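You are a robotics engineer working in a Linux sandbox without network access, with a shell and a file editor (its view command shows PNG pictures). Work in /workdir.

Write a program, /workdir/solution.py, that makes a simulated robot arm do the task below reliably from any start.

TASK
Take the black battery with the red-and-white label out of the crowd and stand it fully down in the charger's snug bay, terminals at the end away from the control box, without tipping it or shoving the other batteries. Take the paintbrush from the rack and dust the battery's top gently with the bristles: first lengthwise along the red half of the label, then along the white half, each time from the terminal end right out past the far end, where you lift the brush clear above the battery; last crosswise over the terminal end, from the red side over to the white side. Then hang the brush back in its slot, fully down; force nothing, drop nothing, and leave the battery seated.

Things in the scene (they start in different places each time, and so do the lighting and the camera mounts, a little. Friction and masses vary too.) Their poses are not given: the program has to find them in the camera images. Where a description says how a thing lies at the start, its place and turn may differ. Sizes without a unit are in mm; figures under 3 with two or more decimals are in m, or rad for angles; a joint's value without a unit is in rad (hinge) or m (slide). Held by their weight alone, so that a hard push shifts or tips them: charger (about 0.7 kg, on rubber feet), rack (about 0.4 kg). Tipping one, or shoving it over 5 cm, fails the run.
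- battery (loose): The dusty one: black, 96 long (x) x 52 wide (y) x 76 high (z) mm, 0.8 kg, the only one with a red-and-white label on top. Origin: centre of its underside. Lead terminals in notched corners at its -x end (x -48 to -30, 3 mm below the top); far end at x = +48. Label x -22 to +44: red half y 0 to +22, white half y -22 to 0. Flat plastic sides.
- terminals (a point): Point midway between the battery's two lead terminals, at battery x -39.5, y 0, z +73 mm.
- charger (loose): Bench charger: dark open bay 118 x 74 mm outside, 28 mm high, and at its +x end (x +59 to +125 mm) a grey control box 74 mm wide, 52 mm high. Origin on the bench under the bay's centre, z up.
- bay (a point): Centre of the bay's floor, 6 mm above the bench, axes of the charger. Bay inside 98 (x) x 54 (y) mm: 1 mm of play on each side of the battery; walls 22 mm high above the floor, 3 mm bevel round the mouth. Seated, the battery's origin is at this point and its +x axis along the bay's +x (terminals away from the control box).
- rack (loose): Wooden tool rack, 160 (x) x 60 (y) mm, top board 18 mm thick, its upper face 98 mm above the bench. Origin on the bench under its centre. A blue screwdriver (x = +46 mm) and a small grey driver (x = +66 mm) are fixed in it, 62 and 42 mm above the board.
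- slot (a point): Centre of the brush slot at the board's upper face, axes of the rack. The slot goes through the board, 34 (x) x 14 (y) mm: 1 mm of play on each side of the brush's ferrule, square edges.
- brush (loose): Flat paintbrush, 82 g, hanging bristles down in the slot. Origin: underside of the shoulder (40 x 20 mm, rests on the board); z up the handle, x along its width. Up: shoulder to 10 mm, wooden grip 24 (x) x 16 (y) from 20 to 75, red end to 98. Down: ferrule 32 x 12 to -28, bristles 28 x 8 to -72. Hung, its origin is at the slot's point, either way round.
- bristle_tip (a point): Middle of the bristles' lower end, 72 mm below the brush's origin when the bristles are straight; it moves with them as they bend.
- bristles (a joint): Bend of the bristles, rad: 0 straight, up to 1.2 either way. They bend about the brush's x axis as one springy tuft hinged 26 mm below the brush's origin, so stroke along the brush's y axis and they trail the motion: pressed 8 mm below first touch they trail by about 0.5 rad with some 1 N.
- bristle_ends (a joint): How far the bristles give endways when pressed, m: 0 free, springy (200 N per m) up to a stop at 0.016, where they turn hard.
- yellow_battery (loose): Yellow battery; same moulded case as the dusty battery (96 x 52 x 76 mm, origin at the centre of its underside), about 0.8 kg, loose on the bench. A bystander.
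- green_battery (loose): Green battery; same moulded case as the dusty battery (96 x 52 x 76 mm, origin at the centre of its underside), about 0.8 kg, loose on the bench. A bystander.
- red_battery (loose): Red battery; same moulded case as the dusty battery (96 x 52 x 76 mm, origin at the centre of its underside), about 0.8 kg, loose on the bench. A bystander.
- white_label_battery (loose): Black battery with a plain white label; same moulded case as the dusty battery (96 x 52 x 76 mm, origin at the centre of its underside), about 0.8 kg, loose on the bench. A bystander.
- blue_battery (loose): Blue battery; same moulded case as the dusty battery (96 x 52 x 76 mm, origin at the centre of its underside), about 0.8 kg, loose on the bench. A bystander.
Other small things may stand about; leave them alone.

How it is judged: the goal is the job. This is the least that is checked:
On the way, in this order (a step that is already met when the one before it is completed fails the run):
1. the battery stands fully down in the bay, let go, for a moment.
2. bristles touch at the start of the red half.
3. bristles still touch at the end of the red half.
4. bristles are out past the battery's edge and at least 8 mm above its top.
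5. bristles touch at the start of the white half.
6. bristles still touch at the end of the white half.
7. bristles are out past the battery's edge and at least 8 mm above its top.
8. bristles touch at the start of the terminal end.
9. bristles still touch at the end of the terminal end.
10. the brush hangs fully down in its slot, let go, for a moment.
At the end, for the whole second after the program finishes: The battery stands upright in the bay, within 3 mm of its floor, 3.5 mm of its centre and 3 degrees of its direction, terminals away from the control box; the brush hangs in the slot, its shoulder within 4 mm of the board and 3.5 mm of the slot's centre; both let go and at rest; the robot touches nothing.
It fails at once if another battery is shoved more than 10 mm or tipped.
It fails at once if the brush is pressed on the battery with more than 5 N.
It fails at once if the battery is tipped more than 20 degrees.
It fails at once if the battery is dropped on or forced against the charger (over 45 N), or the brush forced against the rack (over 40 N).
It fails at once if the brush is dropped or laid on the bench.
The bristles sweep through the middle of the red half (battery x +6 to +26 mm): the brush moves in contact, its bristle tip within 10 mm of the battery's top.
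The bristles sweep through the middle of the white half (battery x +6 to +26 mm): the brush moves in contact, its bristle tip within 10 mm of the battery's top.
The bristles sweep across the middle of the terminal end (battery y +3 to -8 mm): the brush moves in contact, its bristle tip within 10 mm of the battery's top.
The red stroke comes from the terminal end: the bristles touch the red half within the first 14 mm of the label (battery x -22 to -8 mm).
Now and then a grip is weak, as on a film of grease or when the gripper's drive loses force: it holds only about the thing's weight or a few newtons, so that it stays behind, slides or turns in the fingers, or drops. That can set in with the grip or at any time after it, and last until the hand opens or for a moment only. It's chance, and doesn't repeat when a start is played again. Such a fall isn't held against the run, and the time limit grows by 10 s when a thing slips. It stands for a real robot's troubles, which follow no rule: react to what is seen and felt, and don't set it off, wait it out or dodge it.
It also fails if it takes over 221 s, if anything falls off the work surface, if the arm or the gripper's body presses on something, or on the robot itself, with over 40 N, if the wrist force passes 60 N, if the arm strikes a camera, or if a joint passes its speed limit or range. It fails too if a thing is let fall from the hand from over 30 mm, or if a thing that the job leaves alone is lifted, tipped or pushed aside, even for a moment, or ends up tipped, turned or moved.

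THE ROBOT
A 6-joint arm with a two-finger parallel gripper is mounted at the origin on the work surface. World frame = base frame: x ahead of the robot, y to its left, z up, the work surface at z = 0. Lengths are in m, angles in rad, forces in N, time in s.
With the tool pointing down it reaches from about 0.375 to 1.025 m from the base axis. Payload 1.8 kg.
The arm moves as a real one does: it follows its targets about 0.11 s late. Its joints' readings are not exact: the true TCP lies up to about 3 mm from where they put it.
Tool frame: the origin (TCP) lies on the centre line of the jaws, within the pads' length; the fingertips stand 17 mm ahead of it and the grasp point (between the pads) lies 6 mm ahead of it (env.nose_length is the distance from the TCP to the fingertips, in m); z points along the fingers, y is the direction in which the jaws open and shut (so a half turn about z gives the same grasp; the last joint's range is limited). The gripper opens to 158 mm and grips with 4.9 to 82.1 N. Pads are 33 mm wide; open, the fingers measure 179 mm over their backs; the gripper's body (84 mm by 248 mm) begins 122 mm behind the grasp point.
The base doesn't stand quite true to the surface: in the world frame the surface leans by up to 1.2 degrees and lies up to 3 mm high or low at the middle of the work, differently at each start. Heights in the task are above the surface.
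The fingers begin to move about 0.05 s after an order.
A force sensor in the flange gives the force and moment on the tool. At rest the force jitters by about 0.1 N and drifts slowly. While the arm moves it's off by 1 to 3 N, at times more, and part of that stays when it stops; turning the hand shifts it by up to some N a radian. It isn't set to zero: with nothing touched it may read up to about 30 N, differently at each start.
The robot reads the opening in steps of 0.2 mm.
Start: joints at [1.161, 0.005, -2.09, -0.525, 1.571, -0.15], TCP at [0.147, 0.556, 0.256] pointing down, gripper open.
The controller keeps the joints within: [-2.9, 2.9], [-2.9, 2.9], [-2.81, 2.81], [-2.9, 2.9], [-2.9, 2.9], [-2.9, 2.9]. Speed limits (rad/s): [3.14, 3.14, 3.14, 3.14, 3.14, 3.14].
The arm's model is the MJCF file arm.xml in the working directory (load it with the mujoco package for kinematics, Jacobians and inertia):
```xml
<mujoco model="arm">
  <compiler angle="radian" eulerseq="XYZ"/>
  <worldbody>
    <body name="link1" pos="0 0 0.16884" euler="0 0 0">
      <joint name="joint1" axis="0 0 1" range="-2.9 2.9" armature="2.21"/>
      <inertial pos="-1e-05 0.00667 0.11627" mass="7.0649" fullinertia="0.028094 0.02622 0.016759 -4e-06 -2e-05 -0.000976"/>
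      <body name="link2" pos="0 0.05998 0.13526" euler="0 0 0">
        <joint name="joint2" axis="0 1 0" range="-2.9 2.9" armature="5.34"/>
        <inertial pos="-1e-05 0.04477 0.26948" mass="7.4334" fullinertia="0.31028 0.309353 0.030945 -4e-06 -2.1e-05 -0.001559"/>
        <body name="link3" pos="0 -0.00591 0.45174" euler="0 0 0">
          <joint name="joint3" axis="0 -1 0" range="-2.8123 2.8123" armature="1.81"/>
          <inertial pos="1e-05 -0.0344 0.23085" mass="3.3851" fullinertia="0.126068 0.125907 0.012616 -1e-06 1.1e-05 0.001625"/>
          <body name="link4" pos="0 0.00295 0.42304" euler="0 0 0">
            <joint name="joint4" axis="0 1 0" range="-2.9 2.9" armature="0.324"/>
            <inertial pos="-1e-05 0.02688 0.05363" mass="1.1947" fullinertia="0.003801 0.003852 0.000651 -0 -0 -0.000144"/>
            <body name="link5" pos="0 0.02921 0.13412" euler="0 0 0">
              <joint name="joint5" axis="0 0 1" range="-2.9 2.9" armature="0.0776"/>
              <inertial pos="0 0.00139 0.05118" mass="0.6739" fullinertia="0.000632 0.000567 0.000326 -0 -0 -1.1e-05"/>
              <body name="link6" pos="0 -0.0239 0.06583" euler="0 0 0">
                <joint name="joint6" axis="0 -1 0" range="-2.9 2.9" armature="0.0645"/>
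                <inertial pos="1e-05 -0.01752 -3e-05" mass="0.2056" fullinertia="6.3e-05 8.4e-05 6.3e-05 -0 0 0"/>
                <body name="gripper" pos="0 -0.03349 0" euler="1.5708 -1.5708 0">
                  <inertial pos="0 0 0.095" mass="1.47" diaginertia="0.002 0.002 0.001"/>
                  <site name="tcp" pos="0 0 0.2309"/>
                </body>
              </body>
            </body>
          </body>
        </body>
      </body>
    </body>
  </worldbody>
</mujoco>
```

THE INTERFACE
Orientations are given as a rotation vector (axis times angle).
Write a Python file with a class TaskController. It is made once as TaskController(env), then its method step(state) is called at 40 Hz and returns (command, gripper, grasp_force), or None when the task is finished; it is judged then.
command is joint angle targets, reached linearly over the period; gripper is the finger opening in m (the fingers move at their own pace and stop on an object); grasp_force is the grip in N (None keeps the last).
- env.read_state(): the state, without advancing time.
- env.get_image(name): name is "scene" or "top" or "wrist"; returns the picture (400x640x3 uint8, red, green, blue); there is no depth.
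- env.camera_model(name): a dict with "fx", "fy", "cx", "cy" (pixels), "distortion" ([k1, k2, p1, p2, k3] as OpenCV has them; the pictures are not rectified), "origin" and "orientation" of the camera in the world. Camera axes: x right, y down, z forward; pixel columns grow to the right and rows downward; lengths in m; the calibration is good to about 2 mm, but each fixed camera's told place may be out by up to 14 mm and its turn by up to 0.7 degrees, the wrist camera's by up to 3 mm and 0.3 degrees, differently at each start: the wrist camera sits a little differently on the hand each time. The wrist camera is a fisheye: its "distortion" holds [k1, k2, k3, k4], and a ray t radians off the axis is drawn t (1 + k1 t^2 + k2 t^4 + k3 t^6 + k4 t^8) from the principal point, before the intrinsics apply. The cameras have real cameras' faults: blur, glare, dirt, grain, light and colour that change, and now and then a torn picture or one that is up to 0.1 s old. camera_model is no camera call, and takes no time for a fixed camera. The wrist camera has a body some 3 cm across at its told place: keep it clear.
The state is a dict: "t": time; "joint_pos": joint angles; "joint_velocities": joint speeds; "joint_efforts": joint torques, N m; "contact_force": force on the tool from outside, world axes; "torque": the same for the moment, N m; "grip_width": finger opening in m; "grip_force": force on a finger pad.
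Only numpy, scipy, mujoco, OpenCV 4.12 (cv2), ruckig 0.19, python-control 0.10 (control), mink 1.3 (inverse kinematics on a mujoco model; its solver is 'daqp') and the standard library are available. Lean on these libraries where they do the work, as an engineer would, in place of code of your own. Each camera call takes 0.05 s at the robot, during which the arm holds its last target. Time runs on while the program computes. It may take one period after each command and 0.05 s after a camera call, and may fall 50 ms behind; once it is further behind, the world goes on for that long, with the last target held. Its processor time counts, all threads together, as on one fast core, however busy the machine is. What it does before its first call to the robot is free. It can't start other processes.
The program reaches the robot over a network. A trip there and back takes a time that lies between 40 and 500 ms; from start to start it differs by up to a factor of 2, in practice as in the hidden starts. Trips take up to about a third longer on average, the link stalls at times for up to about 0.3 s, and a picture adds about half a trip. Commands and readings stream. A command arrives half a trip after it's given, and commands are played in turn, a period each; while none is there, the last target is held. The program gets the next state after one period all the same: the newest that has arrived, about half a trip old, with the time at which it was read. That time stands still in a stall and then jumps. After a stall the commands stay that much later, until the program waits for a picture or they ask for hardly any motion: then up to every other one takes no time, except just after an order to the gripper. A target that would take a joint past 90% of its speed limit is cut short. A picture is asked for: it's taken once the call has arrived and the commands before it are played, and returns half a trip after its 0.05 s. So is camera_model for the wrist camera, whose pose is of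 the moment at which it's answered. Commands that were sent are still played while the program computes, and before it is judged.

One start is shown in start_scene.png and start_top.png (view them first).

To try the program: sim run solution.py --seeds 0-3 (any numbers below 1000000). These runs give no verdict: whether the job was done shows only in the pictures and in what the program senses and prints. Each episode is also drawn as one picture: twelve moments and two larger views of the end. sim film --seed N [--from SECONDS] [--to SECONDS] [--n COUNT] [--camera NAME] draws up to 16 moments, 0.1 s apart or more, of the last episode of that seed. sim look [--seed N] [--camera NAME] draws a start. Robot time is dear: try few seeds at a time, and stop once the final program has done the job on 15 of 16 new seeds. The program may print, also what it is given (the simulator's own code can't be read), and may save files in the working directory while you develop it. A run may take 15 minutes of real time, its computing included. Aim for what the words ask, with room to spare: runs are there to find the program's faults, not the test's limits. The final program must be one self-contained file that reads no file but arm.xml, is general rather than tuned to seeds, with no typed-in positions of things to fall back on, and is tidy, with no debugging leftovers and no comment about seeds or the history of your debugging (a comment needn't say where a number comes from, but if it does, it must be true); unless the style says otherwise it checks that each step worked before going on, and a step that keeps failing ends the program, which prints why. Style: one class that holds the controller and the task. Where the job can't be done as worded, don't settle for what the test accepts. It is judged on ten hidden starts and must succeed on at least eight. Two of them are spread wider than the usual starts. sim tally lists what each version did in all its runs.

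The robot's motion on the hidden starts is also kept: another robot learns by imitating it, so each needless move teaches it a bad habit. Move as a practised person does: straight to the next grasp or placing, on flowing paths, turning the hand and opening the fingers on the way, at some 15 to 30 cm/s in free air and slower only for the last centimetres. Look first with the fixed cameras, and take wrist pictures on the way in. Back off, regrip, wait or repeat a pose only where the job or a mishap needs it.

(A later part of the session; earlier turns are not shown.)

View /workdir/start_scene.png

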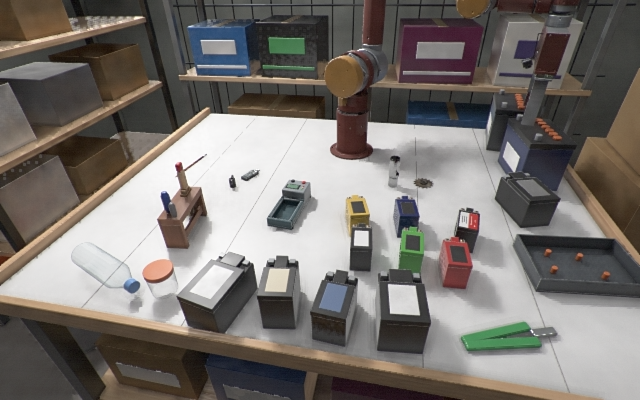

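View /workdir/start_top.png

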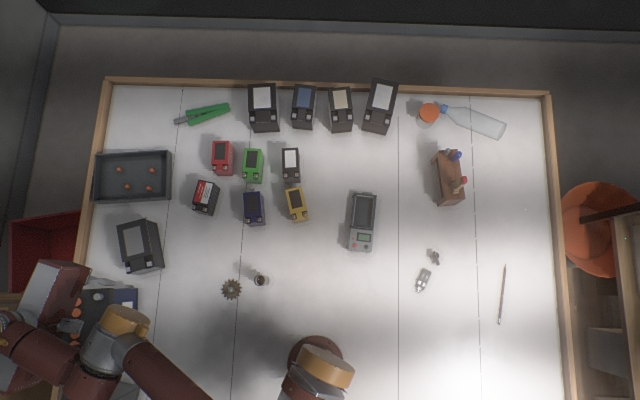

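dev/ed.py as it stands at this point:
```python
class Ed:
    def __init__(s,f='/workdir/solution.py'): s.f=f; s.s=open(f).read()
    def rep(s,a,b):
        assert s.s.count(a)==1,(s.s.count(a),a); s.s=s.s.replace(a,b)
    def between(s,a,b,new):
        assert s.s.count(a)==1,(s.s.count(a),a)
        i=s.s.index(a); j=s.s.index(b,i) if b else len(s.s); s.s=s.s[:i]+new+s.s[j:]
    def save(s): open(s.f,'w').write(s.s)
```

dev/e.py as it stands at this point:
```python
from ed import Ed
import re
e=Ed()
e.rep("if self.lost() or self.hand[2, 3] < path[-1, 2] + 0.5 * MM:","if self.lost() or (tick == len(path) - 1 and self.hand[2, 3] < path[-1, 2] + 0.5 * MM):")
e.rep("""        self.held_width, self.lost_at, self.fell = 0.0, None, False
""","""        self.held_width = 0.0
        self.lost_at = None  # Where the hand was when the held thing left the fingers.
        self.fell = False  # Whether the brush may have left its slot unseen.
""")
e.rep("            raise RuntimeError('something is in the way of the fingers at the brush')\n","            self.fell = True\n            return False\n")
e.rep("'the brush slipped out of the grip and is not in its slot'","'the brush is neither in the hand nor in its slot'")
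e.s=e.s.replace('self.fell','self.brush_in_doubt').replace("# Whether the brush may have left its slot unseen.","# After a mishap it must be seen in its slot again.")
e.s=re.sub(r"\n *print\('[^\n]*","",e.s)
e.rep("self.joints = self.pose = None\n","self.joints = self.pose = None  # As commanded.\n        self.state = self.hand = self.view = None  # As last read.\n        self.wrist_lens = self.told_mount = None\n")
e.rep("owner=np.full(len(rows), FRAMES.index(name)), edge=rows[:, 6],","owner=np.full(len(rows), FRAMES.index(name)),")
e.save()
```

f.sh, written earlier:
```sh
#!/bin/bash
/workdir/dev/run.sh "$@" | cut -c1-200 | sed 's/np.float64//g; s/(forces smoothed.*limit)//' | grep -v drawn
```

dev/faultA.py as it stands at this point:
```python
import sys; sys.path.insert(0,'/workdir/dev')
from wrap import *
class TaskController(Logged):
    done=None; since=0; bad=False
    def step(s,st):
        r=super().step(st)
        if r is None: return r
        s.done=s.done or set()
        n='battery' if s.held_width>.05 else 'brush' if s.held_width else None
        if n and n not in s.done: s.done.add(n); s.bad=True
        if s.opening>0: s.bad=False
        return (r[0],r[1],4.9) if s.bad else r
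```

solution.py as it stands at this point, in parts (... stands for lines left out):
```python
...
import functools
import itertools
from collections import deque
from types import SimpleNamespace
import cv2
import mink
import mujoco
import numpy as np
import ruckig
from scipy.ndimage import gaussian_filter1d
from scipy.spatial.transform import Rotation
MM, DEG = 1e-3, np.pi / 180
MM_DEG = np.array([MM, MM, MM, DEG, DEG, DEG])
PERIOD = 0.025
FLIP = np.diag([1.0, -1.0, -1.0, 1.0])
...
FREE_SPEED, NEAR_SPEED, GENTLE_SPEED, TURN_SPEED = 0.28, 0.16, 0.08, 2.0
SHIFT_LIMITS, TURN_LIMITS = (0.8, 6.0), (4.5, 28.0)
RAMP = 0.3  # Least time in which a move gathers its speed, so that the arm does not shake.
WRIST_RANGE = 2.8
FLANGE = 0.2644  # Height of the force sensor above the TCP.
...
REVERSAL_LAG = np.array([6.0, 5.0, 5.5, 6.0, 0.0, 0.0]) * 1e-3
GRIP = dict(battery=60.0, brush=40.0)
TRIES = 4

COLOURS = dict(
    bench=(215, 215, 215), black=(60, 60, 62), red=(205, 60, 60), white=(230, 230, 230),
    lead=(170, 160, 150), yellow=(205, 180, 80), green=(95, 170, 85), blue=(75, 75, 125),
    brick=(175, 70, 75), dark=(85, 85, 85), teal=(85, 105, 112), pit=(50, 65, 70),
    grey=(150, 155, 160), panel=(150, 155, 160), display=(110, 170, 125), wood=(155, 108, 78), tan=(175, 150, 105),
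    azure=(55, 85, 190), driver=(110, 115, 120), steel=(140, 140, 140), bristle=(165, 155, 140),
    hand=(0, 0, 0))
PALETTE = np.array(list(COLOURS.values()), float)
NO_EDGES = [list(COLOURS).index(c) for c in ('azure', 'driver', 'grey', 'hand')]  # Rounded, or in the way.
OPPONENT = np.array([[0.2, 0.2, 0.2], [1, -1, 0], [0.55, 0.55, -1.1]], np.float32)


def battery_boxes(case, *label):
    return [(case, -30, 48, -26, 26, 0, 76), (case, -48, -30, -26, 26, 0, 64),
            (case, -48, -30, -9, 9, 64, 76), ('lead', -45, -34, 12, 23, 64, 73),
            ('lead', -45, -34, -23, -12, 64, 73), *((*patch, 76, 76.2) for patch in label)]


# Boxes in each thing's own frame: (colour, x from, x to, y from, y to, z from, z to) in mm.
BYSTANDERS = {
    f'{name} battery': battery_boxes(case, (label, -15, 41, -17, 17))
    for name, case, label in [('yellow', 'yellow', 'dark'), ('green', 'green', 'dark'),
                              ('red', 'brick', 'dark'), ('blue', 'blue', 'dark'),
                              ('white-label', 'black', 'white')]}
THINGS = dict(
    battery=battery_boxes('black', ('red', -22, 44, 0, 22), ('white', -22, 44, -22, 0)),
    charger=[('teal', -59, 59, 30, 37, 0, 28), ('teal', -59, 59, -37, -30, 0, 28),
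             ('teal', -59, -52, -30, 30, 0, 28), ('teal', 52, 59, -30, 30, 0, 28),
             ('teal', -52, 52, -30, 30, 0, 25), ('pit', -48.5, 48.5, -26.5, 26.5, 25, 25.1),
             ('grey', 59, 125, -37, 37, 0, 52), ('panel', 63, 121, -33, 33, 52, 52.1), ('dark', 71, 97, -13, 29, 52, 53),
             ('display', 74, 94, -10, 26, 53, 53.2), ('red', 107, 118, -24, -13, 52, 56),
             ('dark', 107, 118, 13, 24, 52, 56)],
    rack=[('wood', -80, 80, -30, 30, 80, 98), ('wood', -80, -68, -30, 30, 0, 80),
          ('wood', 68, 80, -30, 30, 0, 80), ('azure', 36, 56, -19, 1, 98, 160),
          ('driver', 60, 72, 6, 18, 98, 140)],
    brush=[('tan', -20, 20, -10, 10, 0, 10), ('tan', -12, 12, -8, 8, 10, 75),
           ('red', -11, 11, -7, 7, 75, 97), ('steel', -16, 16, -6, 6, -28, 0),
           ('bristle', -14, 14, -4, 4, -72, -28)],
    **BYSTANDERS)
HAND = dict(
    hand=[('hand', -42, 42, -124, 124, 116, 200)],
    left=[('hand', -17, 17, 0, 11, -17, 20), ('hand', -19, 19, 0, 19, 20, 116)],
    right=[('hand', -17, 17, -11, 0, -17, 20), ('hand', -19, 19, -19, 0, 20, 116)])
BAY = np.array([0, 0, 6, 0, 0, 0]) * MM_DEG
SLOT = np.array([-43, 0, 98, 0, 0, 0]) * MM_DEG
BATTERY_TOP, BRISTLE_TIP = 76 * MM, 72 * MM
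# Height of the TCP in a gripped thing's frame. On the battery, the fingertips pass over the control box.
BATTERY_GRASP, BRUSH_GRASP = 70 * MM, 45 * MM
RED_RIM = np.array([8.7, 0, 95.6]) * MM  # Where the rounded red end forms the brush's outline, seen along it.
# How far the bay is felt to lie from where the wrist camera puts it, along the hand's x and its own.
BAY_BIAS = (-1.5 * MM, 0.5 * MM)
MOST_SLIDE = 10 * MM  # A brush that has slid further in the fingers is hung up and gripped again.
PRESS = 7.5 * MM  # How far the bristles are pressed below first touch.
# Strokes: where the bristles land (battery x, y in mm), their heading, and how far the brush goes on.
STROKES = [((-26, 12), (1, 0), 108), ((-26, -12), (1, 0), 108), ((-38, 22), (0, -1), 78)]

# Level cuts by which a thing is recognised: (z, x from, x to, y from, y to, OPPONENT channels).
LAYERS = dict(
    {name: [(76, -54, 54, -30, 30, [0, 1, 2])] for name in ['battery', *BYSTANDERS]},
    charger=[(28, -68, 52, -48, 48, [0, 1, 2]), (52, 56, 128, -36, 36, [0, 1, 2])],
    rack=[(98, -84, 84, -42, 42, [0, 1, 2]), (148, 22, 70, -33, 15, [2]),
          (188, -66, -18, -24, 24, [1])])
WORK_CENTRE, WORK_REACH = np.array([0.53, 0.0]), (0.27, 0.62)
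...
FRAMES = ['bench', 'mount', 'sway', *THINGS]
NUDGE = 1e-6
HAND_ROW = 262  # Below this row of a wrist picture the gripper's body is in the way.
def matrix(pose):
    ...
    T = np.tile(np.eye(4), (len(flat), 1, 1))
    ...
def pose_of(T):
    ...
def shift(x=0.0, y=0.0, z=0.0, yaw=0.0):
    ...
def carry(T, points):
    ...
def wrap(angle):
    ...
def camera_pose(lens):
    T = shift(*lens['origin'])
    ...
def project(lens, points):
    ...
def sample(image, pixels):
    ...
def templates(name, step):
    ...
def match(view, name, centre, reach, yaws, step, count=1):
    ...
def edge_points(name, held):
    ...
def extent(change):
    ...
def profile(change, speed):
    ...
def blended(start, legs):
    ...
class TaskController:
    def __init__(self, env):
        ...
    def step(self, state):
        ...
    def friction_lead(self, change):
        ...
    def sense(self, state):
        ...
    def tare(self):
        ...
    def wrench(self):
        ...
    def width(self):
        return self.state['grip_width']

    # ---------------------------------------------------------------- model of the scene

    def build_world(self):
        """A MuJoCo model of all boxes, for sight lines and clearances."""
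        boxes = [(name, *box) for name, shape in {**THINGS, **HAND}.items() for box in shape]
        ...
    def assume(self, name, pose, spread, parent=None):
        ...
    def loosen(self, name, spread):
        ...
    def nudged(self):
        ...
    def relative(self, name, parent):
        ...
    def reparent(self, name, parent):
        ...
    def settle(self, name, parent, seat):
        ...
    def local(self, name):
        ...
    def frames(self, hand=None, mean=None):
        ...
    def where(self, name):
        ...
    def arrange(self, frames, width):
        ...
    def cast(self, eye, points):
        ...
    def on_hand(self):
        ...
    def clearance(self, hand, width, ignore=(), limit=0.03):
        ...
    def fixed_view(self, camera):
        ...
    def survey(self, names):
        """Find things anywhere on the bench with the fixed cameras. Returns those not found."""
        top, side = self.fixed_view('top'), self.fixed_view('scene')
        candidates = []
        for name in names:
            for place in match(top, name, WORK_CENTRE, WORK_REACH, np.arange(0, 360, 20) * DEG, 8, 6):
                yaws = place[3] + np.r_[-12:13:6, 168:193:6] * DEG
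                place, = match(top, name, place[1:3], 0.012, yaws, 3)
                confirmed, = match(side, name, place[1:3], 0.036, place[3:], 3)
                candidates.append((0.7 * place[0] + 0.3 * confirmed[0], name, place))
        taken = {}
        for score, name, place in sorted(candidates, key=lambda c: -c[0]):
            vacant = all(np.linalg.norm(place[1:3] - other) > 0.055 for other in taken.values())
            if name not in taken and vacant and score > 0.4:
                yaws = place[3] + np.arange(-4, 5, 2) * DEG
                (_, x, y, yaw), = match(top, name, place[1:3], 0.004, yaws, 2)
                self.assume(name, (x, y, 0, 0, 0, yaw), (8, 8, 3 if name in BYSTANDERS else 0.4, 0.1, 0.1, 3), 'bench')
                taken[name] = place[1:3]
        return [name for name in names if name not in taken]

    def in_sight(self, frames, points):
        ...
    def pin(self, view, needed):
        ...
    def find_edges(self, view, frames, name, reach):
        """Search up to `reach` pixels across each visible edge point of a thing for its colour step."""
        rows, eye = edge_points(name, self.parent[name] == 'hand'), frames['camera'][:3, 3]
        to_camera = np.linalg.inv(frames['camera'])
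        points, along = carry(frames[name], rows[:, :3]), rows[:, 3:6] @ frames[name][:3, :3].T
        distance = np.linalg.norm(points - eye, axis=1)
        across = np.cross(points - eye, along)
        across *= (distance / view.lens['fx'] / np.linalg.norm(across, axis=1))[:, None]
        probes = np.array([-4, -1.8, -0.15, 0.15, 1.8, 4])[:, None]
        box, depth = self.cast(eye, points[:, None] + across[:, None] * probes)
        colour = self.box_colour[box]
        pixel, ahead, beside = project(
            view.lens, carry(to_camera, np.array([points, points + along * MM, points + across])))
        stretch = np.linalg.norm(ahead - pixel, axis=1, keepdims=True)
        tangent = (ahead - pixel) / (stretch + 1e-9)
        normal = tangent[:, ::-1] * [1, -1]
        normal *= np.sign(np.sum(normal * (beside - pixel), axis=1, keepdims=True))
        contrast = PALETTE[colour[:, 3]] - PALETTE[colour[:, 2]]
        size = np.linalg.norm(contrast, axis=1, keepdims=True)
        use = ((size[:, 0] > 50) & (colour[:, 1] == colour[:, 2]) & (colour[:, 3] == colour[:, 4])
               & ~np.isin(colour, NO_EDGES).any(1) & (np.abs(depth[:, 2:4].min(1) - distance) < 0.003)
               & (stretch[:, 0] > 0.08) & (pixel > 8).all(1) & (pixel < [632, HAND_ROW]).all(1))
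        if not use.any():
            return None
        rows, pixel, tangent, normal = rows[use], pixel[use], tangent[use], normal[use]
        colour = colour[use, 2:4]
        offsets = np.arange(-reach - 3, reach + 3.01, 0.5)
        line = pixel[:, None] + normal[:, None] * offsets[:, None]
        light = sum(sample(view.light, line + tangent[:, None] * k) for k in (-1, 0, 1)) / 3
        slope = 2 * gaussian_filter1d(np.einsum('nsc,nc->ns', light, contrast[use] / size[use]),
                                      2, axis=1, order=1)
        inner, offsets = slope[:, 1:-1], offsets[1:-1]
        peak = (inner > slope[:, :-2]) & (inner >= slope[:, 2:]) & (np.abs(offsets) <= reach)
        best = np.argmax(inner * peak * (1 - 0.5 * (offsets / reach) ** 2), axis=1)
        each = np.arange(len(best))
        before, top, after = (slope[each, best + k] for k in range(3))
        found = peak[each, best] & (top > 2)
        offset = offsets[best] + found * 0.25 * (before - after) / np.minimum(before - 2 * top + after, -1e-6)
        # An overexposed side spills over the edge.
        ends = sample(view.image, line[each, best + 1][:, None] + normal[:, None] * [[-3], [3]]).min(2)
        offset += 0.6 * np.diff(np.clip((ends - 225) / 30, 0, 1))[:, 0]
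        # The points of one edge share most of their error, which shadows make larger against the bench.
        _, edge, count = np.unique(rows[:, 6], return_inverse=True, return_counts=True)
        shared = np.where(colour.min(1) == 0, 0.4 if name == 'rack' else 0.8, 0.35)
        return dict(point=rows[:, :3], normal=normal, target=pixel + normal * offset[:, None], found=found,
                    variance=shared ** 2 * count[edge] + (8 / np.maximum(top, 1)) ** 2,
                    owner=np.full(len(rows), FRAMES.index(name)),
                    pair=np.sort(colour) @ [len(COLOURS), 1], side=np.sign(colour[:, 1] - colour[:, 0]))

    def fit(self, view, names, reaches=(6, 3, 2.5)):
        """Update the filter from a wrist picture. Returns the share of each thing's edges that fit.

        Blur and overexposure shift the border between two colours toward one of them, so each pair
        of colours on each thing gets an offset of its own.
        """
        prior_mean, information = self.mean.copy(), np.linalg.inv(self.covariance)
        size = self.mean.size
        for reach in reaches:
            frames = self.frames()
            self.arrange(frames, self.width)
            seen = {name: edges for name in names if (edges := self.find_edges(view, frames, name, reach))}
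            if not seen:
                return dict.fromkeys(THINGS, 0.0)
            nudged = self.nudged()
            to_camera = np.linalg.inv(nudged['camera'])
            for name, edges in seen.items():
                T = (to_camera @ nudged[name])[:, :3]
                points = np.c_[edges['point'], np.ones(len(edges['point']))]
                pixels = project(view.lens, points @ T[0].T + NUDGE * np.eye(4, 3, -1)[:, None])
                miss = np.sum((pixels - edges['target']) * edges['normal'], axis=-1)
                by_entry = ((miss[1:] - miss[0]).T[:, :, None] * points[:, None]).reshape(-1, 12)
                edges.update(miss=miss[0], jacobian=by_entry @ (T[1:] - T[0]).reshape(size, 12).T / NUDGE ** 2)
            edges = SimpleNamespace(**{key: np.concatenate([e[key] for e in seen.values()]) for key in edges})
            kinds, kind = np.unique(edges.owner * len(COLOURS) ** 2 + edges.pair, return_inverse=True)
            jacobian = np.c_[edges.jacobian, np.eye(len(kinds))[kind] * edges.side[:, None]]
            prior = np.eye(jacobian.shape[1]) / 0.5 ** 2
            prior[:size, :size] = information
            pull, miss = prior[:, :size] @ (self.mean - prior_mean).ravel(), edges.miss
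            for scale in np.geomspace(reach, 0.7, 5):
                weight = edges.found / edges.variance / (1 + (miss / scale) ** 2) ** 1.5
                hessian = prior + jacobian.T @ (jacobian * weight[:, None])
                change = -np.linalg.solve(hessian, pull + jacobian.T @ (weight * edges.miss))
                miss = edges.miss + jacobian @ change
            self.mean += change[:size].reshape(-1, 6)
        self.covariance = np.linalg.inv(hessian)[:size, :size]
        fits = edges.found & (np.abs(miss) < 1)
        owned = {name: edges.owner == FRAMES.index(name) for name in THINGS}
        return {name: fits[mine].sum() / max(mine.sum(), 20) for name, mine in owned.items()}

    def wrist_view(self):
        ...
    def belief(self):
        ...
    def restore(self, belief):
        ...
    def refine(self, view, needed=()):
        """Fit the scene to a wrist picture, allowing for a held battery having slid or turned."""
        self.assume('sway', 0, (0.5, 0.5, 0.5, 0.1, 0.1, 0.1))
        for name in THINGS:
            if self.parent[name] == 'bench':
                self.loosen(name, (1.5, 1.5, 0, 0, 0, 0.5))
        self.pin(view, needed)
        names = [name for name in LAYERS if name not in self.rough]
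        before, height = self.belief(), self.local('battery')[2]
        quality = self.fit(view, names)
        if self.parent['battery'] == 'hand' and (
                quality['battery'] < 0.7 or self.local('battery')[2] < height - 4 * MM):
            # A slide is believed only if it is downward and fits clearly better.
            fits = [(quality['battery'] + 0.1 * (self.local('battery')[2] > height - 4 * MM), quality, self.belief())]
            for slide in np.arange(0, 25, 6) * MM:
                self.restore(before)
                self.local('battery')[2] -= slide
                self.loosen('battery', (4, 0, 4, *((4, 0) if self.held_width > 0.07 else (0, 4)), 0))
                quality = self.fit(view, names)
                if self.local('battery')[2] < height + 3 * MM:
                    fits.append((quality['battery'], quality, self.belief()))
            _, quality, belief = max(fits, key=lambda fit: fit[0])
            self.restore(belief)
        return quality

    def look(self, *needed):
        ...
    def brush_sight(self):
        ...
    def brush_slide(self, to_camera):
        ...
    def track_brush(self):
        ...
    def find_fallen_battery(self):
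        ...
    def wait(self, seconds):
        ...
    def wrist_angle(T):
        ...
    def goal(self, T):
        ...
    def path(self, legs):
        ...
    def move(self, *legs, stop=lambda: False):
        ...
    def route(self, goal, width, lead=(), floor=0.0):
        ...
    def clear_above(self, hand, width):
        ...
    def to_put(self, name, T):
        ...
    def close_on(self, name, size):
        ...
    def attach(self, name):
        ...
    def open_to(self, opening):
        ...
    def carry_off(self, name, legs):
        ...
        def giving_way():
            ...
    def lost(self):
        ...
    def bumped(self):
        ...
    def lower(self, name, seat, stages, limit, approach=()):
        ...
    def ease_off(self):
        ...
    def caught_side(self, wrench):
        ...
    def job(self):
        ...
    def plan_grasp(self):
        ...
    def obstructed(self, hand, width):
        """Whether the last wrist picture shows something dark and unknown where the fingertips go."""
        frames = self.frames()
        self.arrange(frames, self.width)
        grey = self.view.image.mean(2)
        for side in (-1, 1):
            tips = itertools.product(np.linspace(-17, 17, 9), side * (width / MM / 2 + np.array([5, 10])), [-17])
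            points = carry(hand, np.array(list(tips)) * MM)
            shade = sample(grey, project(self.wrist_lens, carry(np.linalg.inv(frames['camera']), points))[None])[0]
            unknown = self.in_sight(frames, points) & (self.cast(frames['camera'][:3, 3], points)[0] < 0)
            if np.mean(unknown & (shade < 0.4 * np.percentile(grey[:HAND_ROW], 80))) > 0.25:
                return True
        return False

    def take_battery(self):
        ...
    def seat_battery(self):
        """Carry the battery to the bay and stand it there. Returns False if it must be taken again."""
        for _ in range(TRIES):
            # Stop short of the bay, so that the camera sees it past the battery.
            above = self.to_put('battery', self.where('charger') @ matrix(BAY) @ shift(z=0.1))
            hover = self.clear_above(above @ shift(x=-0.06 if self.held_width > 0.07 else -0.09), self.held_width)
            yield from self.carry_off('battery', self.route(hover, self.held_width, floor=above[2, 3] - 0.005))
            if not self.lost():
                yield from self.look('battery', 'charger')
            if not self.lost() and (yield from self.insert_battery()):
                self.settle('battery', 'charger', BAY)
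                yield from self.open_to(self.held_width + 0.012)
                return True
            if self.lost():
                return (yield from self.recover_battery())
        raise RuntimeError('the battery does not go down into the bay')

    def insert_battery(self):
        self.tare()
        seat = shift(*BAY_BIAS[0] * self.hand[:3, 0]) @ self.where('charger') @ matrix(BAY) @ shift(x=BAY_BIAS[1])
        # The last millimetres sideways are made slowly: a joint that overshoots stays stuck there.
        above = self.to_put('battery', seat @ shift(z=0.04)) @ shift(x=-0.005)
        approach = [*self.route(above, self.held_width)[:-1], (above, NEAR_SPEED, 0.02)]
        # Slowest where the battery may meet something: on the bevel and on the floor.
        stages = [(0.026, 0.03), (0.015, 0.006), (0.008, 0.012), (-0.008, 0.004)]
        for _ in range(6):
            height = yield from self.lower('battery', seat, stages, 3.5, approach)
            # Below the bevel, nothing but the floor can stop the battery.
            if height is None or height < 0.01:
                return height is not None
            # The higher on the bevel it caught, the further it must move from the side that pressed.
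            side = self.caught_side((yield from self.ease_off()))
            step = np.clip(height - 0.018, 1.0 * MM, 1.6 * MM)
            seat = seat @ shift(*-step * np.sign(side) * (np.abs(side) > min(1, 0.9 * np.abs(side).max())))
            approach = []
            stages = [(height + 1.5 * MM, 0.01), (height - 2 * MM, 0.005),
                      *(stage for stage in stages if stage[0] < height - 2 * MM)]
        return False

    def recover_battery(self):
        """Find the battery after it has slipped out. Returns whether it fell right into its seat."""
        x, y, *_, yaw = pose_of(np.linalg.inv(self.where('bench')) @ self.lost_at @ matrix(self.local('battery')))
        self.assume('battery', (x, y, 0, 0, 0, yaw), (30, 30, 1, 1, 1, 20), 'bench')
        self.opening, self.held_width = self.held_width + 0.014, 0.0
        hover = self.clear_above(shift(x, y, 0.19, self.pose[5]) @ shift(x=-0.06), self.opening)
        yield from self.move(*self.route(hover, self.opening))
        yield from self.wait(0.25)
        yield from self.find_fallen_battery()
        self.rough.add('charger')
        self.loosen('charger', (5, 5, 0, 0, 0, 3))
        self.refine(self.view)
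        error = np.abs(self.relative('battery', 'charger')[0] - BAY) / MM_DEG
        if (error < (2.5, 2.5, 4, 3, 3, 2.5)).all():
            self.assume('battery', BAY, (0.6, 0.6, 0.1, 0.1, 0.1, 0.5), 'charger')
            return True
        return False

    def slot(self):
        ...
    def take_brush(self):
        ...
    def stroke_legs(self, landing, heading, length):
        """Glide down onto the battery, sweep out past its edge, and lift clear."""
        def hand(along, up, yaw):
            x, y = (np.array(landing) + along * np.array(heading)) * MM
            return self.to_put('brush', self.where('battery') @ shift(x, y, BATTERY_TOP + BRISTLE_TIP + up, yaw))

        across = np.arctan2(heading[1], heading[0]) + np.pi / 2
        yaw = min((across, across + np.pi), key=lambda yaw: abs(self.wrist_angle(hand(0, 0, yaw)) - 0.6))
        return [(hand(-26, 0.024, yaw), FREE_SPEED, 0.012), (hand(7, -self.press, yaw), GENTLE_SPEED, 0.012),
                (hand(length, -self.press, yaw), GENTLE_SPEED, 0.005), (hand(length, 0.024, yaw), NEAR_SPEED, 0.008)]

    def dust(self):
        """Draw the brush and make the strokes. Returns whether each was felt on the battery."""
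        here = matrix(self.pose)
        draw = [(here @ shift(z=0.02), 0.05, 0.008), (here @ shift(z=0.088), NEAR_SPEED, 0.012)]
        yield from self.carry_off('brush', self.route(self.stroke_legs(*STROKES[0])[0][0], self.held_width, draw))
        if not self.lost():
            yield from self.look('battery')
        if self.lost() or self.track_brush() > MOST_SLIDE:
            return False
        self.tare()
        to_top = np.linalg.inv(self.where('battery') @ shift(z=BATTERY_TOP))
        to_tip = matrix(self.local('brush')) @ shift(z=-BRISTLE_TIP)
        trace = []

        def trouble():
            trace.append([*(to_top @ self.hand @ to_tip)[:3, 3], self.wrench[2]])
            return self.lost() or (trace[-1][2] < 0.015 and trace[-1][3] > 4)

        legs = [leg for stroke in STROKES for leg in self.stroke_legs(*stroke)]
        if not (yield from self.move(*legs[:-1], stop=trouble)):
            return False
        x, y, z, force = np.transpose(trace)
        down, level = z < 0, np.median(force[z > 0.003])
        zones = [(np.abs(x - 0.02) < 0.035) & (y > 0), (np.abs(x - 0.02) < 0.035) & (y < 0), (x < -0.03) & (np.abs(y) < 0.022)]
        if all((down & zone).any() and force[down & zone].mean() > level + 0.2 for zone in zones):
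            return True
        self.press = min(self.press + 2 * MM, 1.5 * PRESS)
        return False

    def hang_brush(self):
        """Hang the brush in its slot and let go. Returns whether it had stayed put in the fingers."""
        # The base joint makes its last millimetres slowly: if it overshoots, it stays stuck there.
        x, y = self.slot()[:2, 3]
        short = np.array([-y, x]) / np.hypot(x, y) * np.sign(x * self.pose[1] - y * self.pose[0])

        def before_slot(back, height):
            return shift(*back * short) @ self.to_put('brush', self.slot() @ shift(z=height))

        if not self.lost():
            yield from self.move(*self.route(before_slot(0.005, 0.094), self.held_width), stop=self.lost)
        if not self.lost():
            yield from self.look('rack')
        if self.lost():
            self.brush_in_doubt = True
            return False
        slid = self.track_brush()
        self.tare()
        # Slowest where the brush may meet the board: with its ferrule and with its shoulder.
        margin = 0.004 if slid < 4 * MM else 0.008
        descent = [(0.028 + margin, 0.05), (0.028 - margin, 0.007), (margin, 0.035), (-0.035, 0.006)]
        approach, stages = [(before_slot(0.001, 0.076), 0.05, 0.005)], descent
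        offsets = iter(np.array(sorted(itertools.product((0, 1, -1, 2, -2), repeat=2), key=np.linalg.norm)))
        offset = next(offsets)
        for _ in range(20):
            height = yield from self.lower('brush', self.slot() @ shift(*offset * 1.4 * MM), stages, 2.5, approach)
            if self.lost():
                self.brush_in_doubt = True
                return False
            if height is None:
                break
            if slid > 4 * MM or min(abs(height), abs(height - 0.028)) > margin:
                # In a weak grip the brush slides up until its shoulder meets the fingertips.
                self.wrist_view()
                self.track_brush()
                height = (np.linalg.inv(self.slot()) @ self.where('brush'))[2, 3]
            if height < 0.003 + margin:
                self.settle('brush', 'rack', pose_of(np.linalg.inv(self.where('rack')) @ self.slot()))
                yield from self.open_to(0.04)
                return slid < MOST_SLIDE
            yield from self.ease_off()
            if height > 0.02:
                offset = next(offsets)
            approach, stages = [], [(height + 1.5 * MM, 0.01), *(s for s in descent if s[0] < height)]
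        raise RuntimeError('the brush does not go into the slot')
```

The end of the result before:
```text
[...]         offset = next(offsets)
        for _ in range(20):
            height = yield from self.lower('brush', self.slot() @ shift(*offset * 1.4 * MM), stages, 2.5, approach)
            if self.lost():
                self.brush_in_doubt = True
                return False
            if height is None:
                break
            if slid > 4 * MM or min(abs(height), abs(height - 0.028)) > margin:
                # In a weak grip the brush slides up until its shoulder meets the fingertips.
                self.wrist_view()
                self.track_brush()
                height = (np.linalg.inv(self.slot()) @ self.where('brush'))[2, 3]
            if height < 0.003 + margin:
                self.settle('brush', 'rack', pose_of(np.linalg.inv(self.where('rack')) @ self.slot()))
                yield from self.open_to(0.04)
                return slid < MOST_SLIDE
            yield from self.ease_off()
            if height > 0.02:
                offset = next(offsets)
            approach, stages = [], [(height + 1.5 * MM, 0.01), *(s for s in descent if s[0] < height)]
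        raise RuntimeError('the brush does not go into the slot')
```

```bash
cd /workdir && cat > dev/e.py <<'E'
from ed import Ed
e=Ed()
e.between("    grey=(150, 155, 160), panel","PALETTE =","""    grey=(150, 155, 160), panel=(150, 155, 160), display=(110, 170, 125), wood=(155, 108, 78),
    tan=(175, 150, 105), azure=(55, 85, 190), driver=(110, 115, 120), steel=(140, 140, 140),
    bristle=(165, 155, 140), hand=(0, 0, 0))
""")
e.between("             ('grey', 59, 125,","    rack=[('wood'","""             ('grey', 59, 125, -37, 37, 0, 52), ('panel', 63, 121, -33, 33, 52, 52.1),
             ('dark', 71, 97, -13, 29, 52, 53), ('display', 74, 94, -10, 26, 53, 53.2),
             ('red', 107, 118, -24, -13, 52, 56), ('dark', 107, 118, 13, 24, 52, 56)],
""")
e.rep("""                self.assume(name, (x, y, 0, 0, 0, yaw), (8, 8, 3 if name in BYSTANDERS else 0.4, 0.1, 0.1, 3), 'bench')
""","""                spread = (8, 8, 3 if name in BYSTANDERS else 0.4, 0.1, 0.1, 3)
                self.assume(name, (x, y, 0, 0, 0, yaw), spread, 'bench')
""")
e.rep("""                edges.update(miss=miss[0], jacobian=by_entry @ (T[1:] - T[0]).reshape(size, 12).T / NUDGE ** 2)
""","""                by_state = (T[1:] - T[0]).reshape(size, 12).T
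                edges.update(miss=miss[0], jacobian=by_entry @ by_state / NUDGE ** 2)
""")
e.between("""        if self.parent['battery'] == 'hand' and (""","""            for slide in np.arange(0, 25""","""        in_place = self.local('battery')[2] > height - 4 * MM
        if self.parent['battery'] == 'hand' and not (in_place and quality['battery'] > 0.7):
            # A slide is believed only if it is downward and fits clearly better.
            fits = [(quality['battery'] + 0.1 * in_place, quality, self.belief())]
""")
e.rep("*((4, 0) if self.held_width > 0.07 else (0, 4))","*((4, 0) if self.by_ends else (0, 4))")
e.rep("""        return self.state['grip_width']
""","""        return self.state['grip_width']

    @property
    def by_ends(self):
        \"\"\"Whether the battery is held by its ends rather than by its sides.\"\"\"
        return self.held_width > 0.07
""")
e.between("""        for side in (-1, 1):
            tips =""","""            unknown =""","""        to_camera = np.linalg.inv(frames['camera'])
        for side in (-1, 1):
            across = side * (width / MM / 2 + np.array([5, 10]))
            tips = itertools.product(np.linspace(-17, 17, 9), across, [-17])
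            points = carry(hand, np.array(list(tips)) * MM)
            shade = sample(grey, project(self.wrist_lens, carry(to_camera, points))[None])[0]
""")
e.between("            hover = self.clear_above(above @","            if not self.lost():","""            hover = self.clear_above(above @ shift(x=-0.06 if self.by_ends else -0.09), self.held_width)
            legs = self.route(hover, self.held_width, floor=above[2, 3] - 0.005)
            yield from self.carry_off('battery', legs)
""")
e.between("    def insert_battery(self):","        # The last millimetres sideways",'''    def insert_battery(self):
        """Lower the battery into the bay, stepping off the bevel if it catches. Returns whether it is down."""
        self.tare()
        seat = self.where('charger') @ matrix(BAY) @ shift(x=BAY_BIAS[1])
        seat[:3, 3] += BAY_BIAS[0] * self.hand[:3, 0]
'''.replace("Lower the battery into the bay, stepping off the bevel if it catches.","Lower the battery into the bay, off the bevel if it catches."))
e.rep("""        x, y, *_, yaw = pose_of(np.linalg.inv(self.where('bench')) @ self.lost_at @ matrix(self.local('battery')))
""","""        last_held = self.lost_at @ matrix(self.local('battery'))
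        x, y, *_, yaw = pose_of(np.linalg.inv(self.where('bench')) @ last_held)
""")
e.rep("""            return self.to_put('brush', self.where('battery') @ shift(x, y, BATTERY_TOP + BRISTLE_TIP + up, yaw))
""","""            brush = shift(x, y, BATTERY_TOP + BRISTLE_TIP + up, yaw)
            return self.to_put('brush', self.where('battery') @ brush)
""")
e.between("        return [(hand(-26, 0.024","    def dust","""        return [(hand(-26, LIFT, yaw), FREE_SPEED, 0.012),
                (hand(7, -self.press, yaw), GENTLE_SPEED, 0.012),
                (hand(length, -self.press, yaw), GENTLE_SPEED, 0.005),
                (hand(length, LIFT, yaw), NEAR_SPEED, 0.008)]

""")
e.rep("# Strokes: where","LIFT = 24 * MM  # Height of the bristles above the battery between strokes.\n# Strokes: where")
e.rep("""        yield from self.carry_off('brush', self.route(self.stroke_legs(*STROKES[0])[0][0], self.held_width, draw))
""","""        start, *_ = self.stroke_legs(*STROKES[0])[0]
        yield from self.carry_off('brush', self.route(start, self.held_width, draw))
""")
e.between("        zones = [","        if all((down","""        label = np.abs(x - 0.02) < 0.035
        zones = [label & (y > 0), label & (y < 0), (x < -0.03) & (np.abs(y) < 0.022)]
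""")
e.rep("""            height = yield from self.lower('brush', self.slot() @ shift(*offset * 1.4 * MM), stages, 2.5, approach)
""","""            seat = self.slot() @ shift(*offset * 1.4 * MM)
            height = yield from self.lower('brush', seat, stages, 2.5, approach)
""")
e.rep("""        offsets = iter(""","""        # If the ferrule catches on the slot's edge, the places round about are tried, nearest first.
        offsets = iter(""")
e.rep("""        descent = [(0.028 + margin, 0.05), (0.028 - margin, 0.007),""","""        descent = [(FERRULE + margin, 0.05), (FERRULE - margin, 0.007),""")
e.rep("abs(height - 0.028)","abs(height - FERRULE)")
e.rep("BATTERY_TOP, BRISTLE_TIP = 76 * MM, 72 * MM","BATTERY_TOP, FERRULE, BRISTLE_TIP = 76 * MM, 28 * MM, 72 * MM")
e.save()
e=Ed('/workdir/dev/wrap.py')
e.rep("    def step(s,st):","""    def lower(s,n,*a,**k):
        h=yield from super().lower(n,*a,**k); print('  lower',n,None if h is None else round(h*1e3,1),s.wrench[:3]); return h
    def track_brush(s):
        print('  slide',round((s.brush_slide(s.brush_in_camera) or 0)*1e3,1)); return super().track_brush()
    def dust(s):
        r=yield from super().dust(); print('  dusted',r); return r
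    def step(s,st):""")
e.save()
E
cd dev; python e.py; cd ..; awk 'length>110{print FNR": "length}' solution.py; python - <<'E'
import ast,re
src=open('/workdir/solution.py').read(); t=ast.parse(src)
names=[n.name for n in ast.walk(t) if isinstance(n,ast.FunctionDef)]+[x.id for n in t.body if isinstance(n,ast.Assign) for x in ast.walk(n.targets[0]) if isinstance(x,ast.Name)]
print([n for n in names if len(re.findall(r'\b'+n+r'\b',src))<2])
E
dev/f.sh 32-32 dev/faultA.py; dev/f.sh 33-36
```

```text
['__init__']
seed 32: ran (43.43 s, 1.39 s of it while the program computed)
  peaks : {'wrist_N': 12.74, 'joint_speed': 0.66}
      look t=4.1 battery 0.80 bench [ 0.07 -0.03 -0.2 ]
      lower battery 5.3 [-3.26 -1.72  9.05]
      look t=10.8 battery 0.95 charger 0.88 bench [ 1.72 -0.21 -0.4 ] battery [  1.27  -0.   -71.06  -0.38   0.01 -90.  ]
      lower battery 4.3 [-2.48  3.35  6.47]
      look t=18.9 rack 1.00 bench [ 3.28 -0.45 -0.81]
      lower brush None [-0.16 -0.08 -0.69]
      look t=25.5 battery 0.91 bench [ 3.34 -0.45 -0.79]
      slide -3.7
      dusted True
      look t=36.3 rack 1.00 bench [ 3.38 -0.43 -0.87]
      slide -1.5
      lower brush -0.5 [-0.24  1.19  2.91]
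1 run
seed 33: ran (40.73 s, 1.58 s of it while the program computed)
  peaks : {'wrist_N': 20.92, 'joint_speed': 0.72}
      look t=4.5 battery 0.83 bench [-0.58 -0.21 -0.04]
      look t=9.4 battery 0.96 charger 0.93 bench [ 0.54 -0.23 -0.01] battery [ -0.21  -0.   -68.82  -0.08   0.   -90.02]
      lower battery 2.7 [-3.51  3.68  6.45]
      look t=17.7 rack 0.99 bench [ 0.87 -0.4   0.28]
      lower brush None [-0.01 -0.09 -0.12]
      look t=23.7 battery 0.80 bench [ 0.86 -0.38  0.33]
      slide -1.7
      dusted True
      look t=33.9 rack 1.00 bench [ 0.84 -0.39  0.29]
      slide -1.0
      lower brush -0.1 [-1.28  1.79  4.82]
seed 34: ran (44.93 s, 1.51 s of it while the program computed)
  peaks : {'wrist_N': 15.1, 'joint_speed': 0.76}
      look t=5.1 battery 0.85 bench [-0.68 -0.45  0.41]
      look t=10.2 battery 0.92 charger 0.85 bench [ 0.54 -0.47  0.32] battery [  0.21  -0.   -68.93  -0.03  -0.01 -90.04]
      lower battery 15.7 [-2.13  1.75  5.06]
      lower battery -4.0 [-2.06  1.48  5.51]
      look t=22.3 rack 0.81 bench [-0.32  0.1   0.39]
      look t=27.2 battery 0.67 bench [-0.32  0.13  0.48]
      slide -0.0
      dusted True
      look t=37.5 rack 0.85 bench [-0.35  0.13  0.39]
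      slide 0.2
      lower brush 0.0 [-0.29  1.7   2.94]
seed 35: ran (41.91 s, 1.39 s of it while the program computed)
  peaks : {'wrist_N': 10.34, 'joint_speed': 0.64}
      look t=4.3 battery 0.88 bench [-0.77 -0.13  0.18]
      look t=8.8 battery 0.91 charger 0.90 bench [ 0.65 -0.08  0.27] battery [  1.51  -0.   -68.11  -0.11  -0.01 -90.06]
      lower battery -1.3 [-2.47  1.08  4.75]
      look t=18.6 rack 0.99 bench [0.14 0.22 0.36]
      look t=23.9 battery 0.87 bench [0.12 0.23 0.33]
      slide -1.3
      dusted True
      look t=35.2 rack 0.90 bench [0.21 0.25 0.34]
      slide -0.8
      lower brush -0.1 [-0.68  1.22  3.38]
seed 36: ran (46.11 s, 1.67 s of it while the program computed)
  peaks : {'wrist_N': 19.58, 'joint_speed': 0.77}
      look t=5.1 battery 0.76 bench [ 0.58 -0.05  0.25]
      lower battery 2.0 [-2.22 -0.55  8.54]
      look t=12.6 battery 0.91 charger 0.99 bench [ 1.46 -0.42  0.01] battery [ -0.04  -0.01 -71.67  -0.51   0.01 -90.  ]
      lower battery 16.8 [-1.73  1.6   4.77]
      lower battery -0.7 [0.34 1.25 5.56]
      look t=23.4 rack 1.00 bench [ 1.   -0.26  0.03]
      look t=28.4 battery 0.74 bench [ 1.11 -0.31  0.15]
      slide 0.7
      dusted True
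      look t=39.0 rack 1.00 bench [ 1.15 -0.3   0.09]
      slide -0.7
      lower brush -0.1 [-0.84  1.64  3.45]
4 run
```

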